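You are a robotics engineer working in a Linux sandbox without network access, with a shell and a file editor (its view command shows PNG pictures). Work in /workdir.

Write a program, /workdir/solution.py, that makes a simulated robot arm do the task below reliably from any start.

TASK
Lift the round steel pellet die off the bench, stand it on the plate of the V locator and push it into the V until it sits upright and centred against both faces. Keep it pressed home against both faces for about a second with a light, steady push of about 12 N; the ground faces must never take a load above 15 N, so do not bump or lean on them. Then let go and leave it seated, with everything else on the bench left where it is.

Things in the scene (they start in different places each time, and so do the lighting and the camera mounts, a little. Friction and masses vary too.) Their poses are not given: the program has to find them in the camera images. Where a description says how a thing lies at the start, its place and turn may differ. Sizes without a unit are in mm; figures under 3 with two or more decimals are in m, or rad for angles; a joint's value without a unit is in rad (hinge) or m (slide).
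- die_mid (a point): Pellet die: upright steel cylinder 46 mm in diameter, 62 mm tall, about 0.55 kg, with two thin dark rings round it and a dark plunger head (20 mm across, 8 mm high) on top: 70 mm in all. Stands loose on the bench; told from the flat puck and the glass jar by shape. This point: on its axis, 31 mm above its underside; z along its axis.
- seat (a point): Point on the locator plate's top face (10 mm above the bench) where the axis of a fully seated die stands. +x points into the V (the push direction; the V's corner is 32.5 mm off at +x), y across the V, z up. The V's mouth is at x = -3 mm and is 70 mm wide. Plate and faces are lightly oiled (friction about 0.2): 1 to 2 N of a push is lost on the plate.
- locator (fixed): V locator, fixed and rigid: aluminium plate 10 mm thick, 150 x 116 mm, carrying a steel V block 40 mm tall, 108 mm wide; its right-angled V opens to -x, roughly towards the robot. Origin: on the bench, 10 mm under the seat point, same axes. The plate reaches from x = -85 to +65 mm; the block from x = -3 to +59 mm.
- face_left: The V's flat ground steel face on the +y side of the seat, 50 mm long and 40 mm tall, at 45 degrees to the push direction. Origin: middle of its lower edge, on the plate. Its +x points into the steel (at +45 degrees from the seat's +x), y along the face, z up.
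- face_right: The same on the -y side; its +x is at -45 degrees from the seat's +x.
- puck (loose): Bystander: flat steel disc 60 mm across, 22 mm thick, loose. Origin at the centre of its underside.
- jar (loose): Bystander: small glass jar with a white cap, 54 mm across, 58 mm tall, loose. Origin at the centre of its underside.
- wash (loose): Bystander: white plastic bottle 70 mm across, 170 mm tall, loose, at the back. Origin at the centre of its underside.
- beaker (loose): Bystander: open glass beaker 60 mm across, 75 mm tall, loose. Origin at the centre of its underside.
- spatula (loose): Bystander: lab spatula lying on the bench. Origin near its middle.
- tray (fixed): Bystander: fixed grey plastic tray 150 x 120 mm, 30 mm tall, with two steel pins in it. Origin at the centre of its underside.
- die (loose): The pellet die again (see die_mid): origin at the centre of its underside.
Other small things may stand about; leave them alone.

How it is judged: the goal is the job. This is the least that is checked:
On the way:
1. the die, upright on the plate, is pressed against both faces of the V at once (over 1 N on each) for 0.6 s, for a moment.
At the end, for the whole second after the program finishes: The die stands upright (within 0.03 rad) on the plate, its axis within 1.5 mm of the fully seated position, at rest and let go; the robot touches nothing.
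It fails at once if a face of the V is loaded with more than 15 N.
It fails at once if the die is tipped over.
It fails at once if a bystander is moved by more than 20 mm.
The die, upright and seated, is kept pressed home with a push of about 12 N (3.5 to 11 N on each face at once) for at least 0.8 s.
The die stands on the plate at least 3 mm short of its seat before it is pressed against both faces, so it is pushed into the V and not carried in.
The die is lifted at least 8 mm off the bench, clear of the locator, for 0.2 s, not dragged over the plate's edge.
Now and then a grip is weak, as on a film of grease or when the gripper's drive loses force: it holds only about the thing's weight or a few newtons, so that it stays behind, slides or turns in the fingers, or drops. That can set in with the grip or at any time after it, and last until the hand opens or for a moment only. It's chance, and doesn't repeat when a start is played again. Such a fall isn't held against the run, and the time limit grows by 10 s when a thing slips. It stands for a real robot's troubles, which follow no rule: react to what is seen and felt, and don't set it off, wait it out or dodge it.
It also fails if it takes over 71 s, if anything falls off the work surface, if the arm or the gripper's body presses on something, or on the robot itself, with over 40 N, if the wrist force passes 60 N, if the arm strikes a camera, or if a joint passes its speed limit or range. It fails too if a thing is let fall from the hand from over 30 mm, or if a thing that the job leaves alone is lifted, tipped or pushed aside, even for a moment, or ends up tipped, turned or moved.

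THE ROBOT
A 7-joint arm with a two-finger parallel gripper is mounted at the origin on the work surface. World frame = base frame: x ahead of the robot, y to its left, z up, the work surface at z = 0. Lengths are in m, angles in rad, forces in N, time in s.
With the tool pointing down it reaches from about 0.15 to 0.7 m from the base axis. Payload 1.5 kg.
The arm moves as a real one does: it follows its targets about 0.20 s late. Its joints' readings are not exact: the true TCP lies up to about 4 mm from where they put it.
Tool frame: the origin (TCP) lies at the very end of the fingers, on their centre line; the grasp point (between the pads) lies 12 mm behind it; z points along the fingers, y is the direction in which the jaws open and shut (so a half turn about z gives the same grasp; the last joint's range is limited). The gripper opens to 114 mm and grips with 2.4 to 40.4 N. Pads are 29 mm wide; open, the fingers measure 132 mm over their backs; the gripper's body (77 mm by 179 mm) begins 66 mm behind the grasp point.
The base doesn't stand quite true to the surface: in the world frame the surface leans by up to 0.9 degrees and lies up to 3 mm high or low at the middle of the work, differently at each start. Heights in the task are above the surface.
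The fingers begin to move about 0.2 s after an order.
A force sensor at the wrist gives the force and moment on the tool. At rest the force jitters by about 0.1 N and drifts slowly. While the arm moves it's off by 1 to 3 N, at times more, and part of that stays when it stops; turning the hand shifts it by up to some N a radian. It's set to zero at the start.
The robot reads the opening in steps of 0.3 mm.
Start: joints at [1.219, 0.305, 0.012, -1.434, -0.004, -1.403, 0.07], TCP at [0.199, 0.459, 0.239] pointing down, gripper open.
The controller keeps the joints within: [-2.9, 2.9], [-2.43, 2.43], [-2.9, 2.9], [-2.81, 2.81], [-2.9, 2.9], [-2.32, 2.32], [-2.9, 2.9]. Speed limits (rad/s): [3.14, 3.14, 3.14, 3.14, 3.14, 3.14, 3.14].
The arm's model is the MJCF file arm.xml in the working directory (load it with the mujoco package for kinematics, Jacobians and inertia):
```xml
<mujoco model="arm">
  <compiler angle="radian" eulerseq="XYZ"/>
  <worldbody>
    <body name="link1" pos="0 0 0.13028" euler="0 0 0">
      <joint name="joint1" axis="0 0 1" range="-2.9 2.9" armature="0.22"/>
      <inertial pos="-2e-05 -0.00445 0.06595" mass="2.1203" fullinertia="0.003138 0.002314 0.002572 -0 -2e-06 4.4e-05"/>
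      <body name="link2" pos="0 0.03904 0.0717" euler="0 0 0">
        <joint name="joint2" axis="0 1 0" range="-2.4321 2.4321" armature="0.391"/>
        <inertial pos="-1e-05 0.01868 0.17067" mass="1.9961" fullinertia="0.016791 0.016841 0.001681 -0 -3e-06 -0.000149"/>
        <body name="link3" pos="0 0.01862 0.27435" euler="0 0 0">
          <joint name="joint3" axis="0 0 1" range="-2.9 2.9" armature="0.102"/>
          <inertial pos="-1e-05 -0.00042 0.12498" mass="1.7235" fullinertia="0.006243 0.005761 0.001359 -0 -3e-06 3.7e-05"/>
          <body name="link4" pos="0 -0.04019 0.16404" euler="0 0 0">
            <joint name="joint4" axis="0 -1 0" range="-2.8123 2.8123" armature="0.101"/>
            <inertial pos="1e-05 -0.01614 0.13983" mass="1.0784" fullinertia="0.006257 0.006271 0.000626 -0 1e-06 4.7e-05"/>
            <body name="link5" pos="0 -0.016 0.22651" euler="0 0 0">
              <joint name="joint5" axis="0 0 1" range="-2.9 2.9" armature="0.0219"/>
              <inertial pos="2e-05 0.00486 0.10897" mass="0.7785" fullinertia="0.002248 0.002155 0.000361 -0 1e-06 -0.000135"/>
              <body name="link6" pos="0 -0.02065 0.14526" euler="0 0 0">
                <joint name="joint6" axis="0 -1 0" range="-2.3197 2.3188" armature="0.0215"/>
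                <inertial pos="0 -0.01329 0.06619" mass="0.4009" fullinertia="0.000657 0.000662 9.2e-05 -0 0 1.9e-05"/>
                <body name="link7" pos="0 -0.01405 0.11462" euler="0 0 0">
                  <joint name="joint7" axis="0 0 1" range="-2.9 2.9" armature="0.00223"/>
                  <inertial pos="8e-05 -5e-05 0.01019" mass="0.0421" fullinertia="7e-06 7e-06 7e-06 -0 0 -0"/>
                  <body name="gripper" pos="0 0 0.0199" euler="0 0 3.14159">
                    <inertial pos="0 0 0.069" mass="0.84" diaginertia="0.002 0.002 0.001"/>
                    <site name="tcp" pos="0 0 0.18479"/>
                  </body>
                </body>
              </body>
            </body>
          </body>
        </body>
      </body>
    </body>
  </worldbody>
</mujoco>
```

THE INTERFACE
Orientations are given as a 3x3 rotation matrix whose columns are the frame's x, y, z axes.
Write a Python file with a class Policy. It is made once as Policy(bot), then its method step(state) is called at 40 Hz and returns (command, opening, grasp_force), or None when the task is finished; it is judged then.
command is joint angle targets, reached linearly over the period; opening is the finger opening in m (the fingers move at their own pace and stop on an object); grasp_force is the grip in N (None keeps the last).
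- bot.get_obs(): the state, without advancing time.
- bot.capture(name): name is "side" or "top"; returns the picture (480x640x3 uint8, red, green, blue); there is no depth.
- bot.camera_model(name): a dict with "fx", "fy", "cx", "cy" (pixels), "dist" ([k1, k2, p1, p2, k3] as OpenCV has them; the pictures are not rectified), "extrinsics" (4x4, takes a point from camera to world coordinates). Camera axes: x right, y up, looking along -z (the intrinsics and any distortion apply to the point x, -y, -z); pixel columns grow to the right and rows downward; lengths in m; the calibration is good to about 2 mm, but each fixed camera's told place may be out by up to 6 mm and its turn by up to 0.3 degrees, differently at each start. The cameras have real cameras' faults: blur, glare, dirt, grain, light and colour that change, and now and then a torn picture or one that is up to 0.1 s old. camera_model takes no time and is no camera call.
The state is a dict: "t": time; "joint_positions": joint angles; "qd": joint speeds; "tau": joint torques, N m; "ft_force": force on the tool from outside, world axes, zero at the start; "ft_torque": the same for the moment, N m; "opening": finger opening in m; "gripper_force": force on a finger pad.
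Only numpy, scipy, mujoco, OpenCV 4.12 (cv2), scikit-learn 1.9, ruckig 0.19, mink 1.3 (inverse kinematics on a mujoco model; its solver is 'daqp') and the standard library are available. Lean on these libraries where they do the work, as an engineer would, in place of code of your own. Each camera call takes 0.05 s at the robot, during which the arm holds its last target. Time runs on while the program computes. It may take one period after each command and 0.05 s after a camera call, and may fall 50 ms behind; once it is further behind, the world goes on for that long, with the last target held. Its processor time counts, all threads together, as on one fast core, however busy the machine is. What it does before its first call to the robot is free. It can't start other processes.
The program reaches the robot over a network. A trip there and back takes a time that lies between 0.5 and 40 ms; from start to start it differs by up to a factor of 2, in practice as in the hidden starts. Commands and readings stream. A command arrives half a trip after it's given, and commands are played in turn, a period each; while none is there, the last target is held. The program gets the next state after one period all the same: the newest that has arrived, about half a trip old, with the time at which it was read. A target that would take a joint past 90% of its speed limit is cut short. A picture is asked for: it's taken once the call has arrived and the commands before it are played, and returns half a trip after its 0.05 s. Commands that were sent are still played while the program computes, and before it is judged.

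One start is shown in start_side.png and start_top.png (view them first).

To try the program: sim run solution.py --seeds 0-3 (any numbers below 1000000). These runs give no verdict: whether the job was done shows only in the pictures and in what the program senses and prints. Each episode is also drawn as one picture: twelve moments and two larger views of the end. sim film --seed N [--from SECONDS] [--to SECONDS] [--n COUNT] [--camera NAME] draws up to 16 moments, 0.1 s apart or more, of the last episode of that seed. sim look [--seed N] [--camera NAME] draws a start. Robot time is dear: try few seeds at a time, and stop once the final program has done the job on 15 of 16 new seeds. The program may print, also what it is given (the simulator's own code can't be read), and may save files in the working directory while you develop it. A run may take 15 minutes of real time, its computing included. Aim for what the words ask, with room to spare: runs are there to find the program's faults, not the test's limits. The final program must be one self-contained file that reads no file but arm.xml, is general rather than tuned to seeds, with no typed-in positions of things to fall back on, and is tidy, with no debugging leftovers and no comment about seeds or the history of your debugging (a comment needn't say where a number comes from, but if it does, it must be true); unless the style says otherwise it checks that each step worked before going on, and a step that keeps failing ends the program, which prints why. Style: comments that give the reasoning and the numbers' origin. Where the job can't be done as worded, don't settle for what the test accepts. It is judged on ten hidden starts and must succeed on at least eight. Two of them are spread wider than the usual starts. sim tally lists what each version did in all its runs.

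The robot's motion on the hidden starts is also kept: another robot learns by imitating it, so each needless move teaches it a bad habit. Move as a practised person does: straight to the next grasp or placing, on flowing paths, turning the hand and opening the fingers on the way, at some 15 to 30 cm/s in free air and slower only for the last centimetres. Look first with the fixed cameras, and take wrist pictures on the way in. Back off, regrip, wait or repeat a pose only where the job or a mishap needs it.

View /workdir/start_side.png

View /workdir/start_top.png

```bash
cd /workdir; ls -la; cat arm.xml | head -5; sim --help; sim run --help; sim look --help; sim film --help; nproc
```

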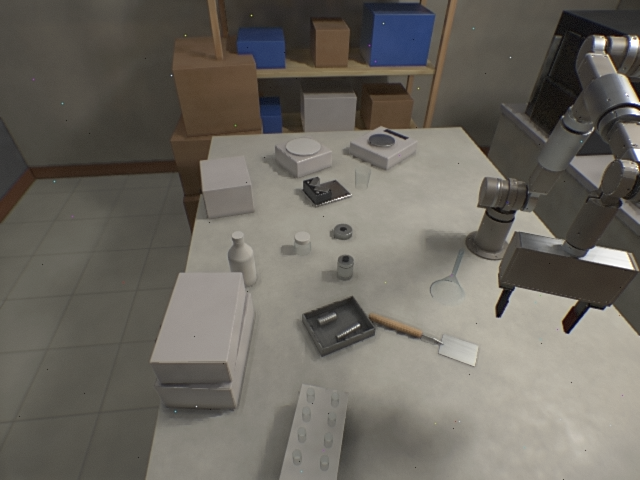

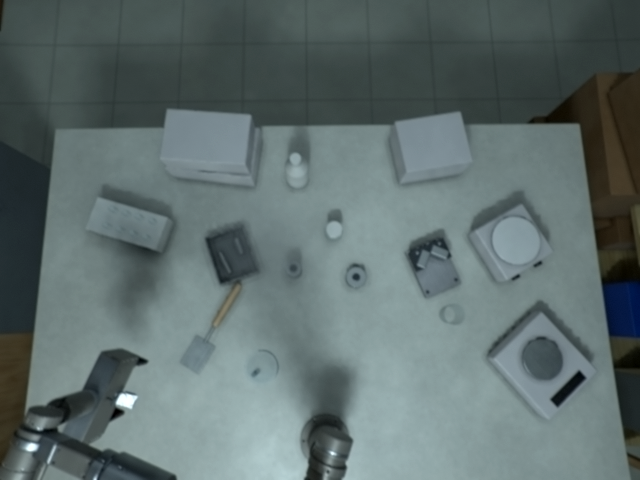

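```text
total 676
drwxr-xr-x  3 agent agent   4096 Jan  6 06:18 .
drwxr-xr-x 23 root  root    4096 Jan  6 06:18 ..
-rw-r--r--  1 agent agent   2403 Jan  1  1970 arm.xml
drwxr-xr-x  2 agent agent   4096 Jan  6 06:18 pics
-rw-r--r--  1 agent agent 365168 Jan  1  1970 start_side.png
-rw-r--r--  1 agent agent 305868 Jan  1  1970 start_top.png
<mujoco model="arm">
  <compiler angle="radian" eulerseq="XYZ"/>
  <worldbody>
    <body name="link1" pos="0 0 0.13028" euler="0 0 0">
      <joint name="joint1" axis="0 0 1" range="-2.9 2.9" armature="0.22"/>
usage: sim [-h] {run,look,film,tally} ...

positional arguments:
  {run,look,film,tally}

options:
  -h, --help            show this help message and exit
usage: sim run [-h] [--seeds SEEDS] [--film] program

positional arguments:
  program

options:
  -h, --help     show this help message and exit
  --seeds SEEDS
  --film
usage: sim look [-h] [--seed SEED] [--camera CAMERA]

options:
  -h, --help       show this help message and exit
  --seed SEED
  --camera CAMERA
usage: sim film [-h] [--seed SEED] [--from START] [--to STOP] [--n N]
                [--camera CAMERA]

options:
  -h, --help       show this help message and exit
  --seed SEED
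  --from START
  --to STOP
  --n N
  --camera CAMERA
4
```

```bash
cd /workdir; mkdir -p data dev; cat > dev/grab.py <<'E'
import numpy as np, pickle, time, os
class Policy:
    def __init__(s,bot):
        s.bot=bot
    def step(s,st):
        b=s.bot
        d={'st':st}
        for n in('top','side'):
            d[n+'_m']=b.camera_model(n); d[n]=[b.capture(n) for _ in range(4)]
        print(d['top_m'],d['side_m'],st,b.get_obs()['t'], os.getcwd())
        pickle.dump(d,open('data/g_%d.pkl'%time.time_ns(),'wb'))
        return None
E
time sim run dev/grab.py --seeds 0-3; ls data pics; sim look --seed 1; sim tally
```

```text
seed 0: ran (1.75 s)
  peaks (forces smoothed over 0.04 s; joint_speed as a share of its limit): {'wrist_N': 0.09, 'joint_speed': 0.0}
  printed:
    {'fx': 425.88, 'fy': 425.88, 'cx': 319.5, 'cy': 239.5, 'dist': array([-0.05,  0.06,  0.  ,  0.  ,  0.  ]), 'extrinsics': array([[-7.30678300e-03,  9.85545159e-01, -1.69255284e-01,
             3.52706401e-01],
           [-9.99950576e-01, -8.34239496e-03, -5.40831032e-03,
            -4.16034423e-04],
           [-6.74212848e-03,  1.69207401e-01,  9.85557405e-01,
             1.24371266e+00],
           [ 0.00000000e+00,  0.00000000e+00,  0.00000000e+00,
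             1.00000000e+00]])} {'fx': 392.82, 'fy': 392.22, 'cx': 321.86, 'cy': 243.25, 'dist': array([-0.05363,  0.0599 ,  0.00045,  0.00134, -0.0205 ]), 'extrinsics': array([[-0.99259878, -0.06786231,  0.10070928,  0.67322202],
           [ 0.12013743, -0.66986146,  0.73270227,  0.84416398],
           [ 0.0177384 ,  0.73937834,  0.67305648,  0.82037771],
           [ 0.        ,  0.        ,  0.        ,  1.        ]])} {'t': 0.0, 'joint_positions': array([ 1.22042426e+00,  3.04912155e-01,  1.45559875e-02, -1.43878868e+00,
           -3.16589870e-04, -1.39983260e+00,  6.87905709e-02]), 'qd': array([-0.00148649, -0.00145495, -0.00161193, -0.0007117 ,  0.00160743,
            0.00108002,  0.00237838]), 'tau': array([ -0.14967948, -20.11028399,  -0.52725524,   8.2851085 ,
            -0.42445626,  -0.03491734,   0.06081677]), 'ft_force': array([0., 0., 0.]), 'ft_torque': array([-0.00402182, -0.00260146, -0.00604945]), 'gripper_force': 0.0, 'opening': 0.11424000000000001} 0.45 /workdir
seed 1: ran (1.74 s)
  peaks (forces smoothed over 0.04 s; joint_speed as a share of its limit): {'wrist_N': 0.25, 'joint_speed': 0.0}
  printed:
    {'fx': 425.88, 'fy': 425.88, 'cx': 319.5, 'cy': 239.5, 'dist': array([-0.05,  0.06,  0.  ,  0.  ,  0.  ]), 'extrinsics': array([[-1.99258026e-02,  9.86063317e-01, -1.65172930e-01,
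             3.50576454e-01],
           [-9.99795477e-01, -2.02234918e-02, -1.20577435e-04,
             2.15793869e-02],
           [-3.45927038e-03,  1.65136746e-01,  9.86264614e-01,
             1.26459609e+00],
           [ 0.00000000e+00,  0.00000000e+00,  0.00000000e+00,
             1.00000000e+00]])} {'fx': 392.82, 'fy': 392.22, 'cx': 321.86, 'cy': 243.25, 'dist': array([-0.05363,  0.0599 ,  0.00045,  0.00134, -0.0205 ]), 'extrinsics': array([[-0.988203  , -0.10548267,  0.11103257,  0.68281467],
           [ 0.15310011, -0.66196473,  0.73373228,  0.86599127],
           [-0.00389639,  0.74207554,  0.67030494,  0.82280612],
           [ 0.        ,  0.        ,  0.        ,  1.        ]])} {'t': 0.0, 'joint_positions': array([ 1.22092466e+00,  3.04918421e-01,  1.44958142e-02, -1.43874904e+00,
            9.47664289e-04, -1.39998487e+00,  6.94770242e-02]), 'qd': array([-0.00510688, -0.00062105, -0.00235952,  0.00209508, -0.00412818,
            0.00313331, -0.00046776]), 'tau': array([-3.48501026e-01, -1.97977559e+01, -6.53634801e-01,  8.36475751e+00,
           -3.07381824e-01,  1.35387897e-02,  5.55080343e-02]), 'ft_force': array([0., 0., 0.]), 'ft_torque': array([ 0.00596966, -0.0136583 ,  0.00404095]), 'gripper_force': 0.0, 'opening': 0.11424000000000001} 0.4417 /workdir
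seed 2: ran (1.75 s)
  peaks (forces smoothed over 0.04 s; joint_speed as a share of its limit): {'wrist_N': 0.49, 'joint_speed': 0.0}
  printed:
    {'fx': 425.88, 'fy': 425.88, 'cx': 319.5, 'cy': 239.5, 'dist': array([-0.05,  0.06,  0.  ,  0.  ,  0.  ]), 'extrinsics': array([[ 0.01436155,  0.98428905, -0.17597958,  0.34296426],
           [-0.99977164,  0.01692094,  0.01305168,  0.02431055],
           [ 0.01582436,  0.17575195,  0.98430729,  1.26646077],
           [ 0.        ,  0.        ,  0.        ,  1.        ]])} {'fx': 392.82, 'fy': 392.22, 'cx': 321.86, 'cy': 243.25, 'dist': array([-0.05363,  0.0599 ,  0.00045,  0.00134, -0.0205 ]), 'extrinsics': array([[-0.99427974, -0.07224928,  0.07866286,  0.66661009],
           [ 0.10680116, -0.68044661,  0.72497305,  0.86038751],
           [ 0.00114709,  0.7292273 ,  0.68427058,  0.85551434],
           [ 0.        ,  0.        ,  0.        ,  1.        ]])} {'t': 0.0, 'joint_positions': array([ 1.22062492e+00,  3.09333754e-01,  1.44886401e-02, -1.43873292e+00,
           -5.77257923e-04, -1.40282120e+00,  6.87275272e-02]), 'qd': array([ 2.09108653e-03, -1.21321218e-03,  2.21341570e-05,  8.26462697e-05,
           -1.16880237e-03,  1.66175993e-03,  3.47969044e-03]), 'tau': array([-5.22376208e-02, -1.54639732e+01, -6.88792991e-01,  8.27393643e+00,
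           -3.64636350e-01, -3.22095303e-01, -5.45819586e-03]), 'ft_force': array([0., 0., 0.]), 'ft_torque': array([ 0.00150344,  0.00784353, -0.00427188]), 'gripper_force': 0.0, 'opening': 0.11424000000000001} 0.45 /workdir
seed 3: ran (1.76 s)
  peaks (forces smoothed over 0.04 s; joint_speed as a share of its limit): {'wrist_N': 0.91, 'joint_speed': 0.01}
  printed:
    {'fx': 425.88, 'fy': 425.88, 'cx': 319.5, 'cy': 239.5, 'dist': array([-0.05,  0.06,  0.  ,  0.  ,  0.  ]), 'extrinsics': array([[ 0.0233081 ,  0.98692253, -0.15950128,  0.34049354],
           [-0.99967769,  0.0214026 , -0.0136543 ,  0.0152323 ],
           [-0.010062  ,  0.15976813,  0.98710329,  1.26304161],
           [ 0.        ,  0.        ,  0.        ,  1.        ]])} {'fx': 392.82, 'fy': 392.22, 'cx': 321.86, 'cy': 243.25, 'dist': array([-0.05363,  0.0599 ,  0.00045,  0.00134, -0.0205 ]), 'extrinsics': array([[-0.99278875, -0.08390983,  0.08561334,  0.64045409],
           [ 0.11960481, -0.64523792,  0.75456127,  0.87133001],
           [-0.00807414,  0.75935971,  0.65062096,  0.81429516],
           [ 0.        ,  0.        ,  0.        ,  1.        ]])} {'t': 0.0, 'joint_positions': array([ 1.21639183e+00,  3.09284665e-01,  1.43555998e-02, -1.43863687e+00,
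            6.57485456e-04, -1.40193171e+00,  6.85957050e-02]), 'qd': array([-0.0031678 ,  0.00289399, -0.00347331, -0.0045164 ,  0.00800664,
            0.01625855,  0.00679889]), 'tau': array([  0.25054774, -15.41027566,  -0.41759086,   8.2197245 ,
            -0.32331017,  -0.22567856,   0.06859735]), 'ft_force': array([0., 0., 0.]), 'ft_torque': array([-0.00397307, -0.00552328, -0.00844606]), 'gripper_force': 0.0, 'opening': 0.11424000000000001} 0.4583 /workdir
4 run
data:
g_1799216376071485346.pkl
g_1799216377892776921.pkl
g_1799216377961994723.pkl
g_1799216377974825785.pkl

pics:
picture: /workdir/pics/look_1.png
version 1, dev/grab.py: 4 runs, on seeds 0-3; peak wrist force 1 N, highest fall 0 mm, largest shift of a thing to be left alone 0 mm
The program as it stands hasn't run.

real	0m17.085s
user	0m0.041s
sys	0m0.008s
```

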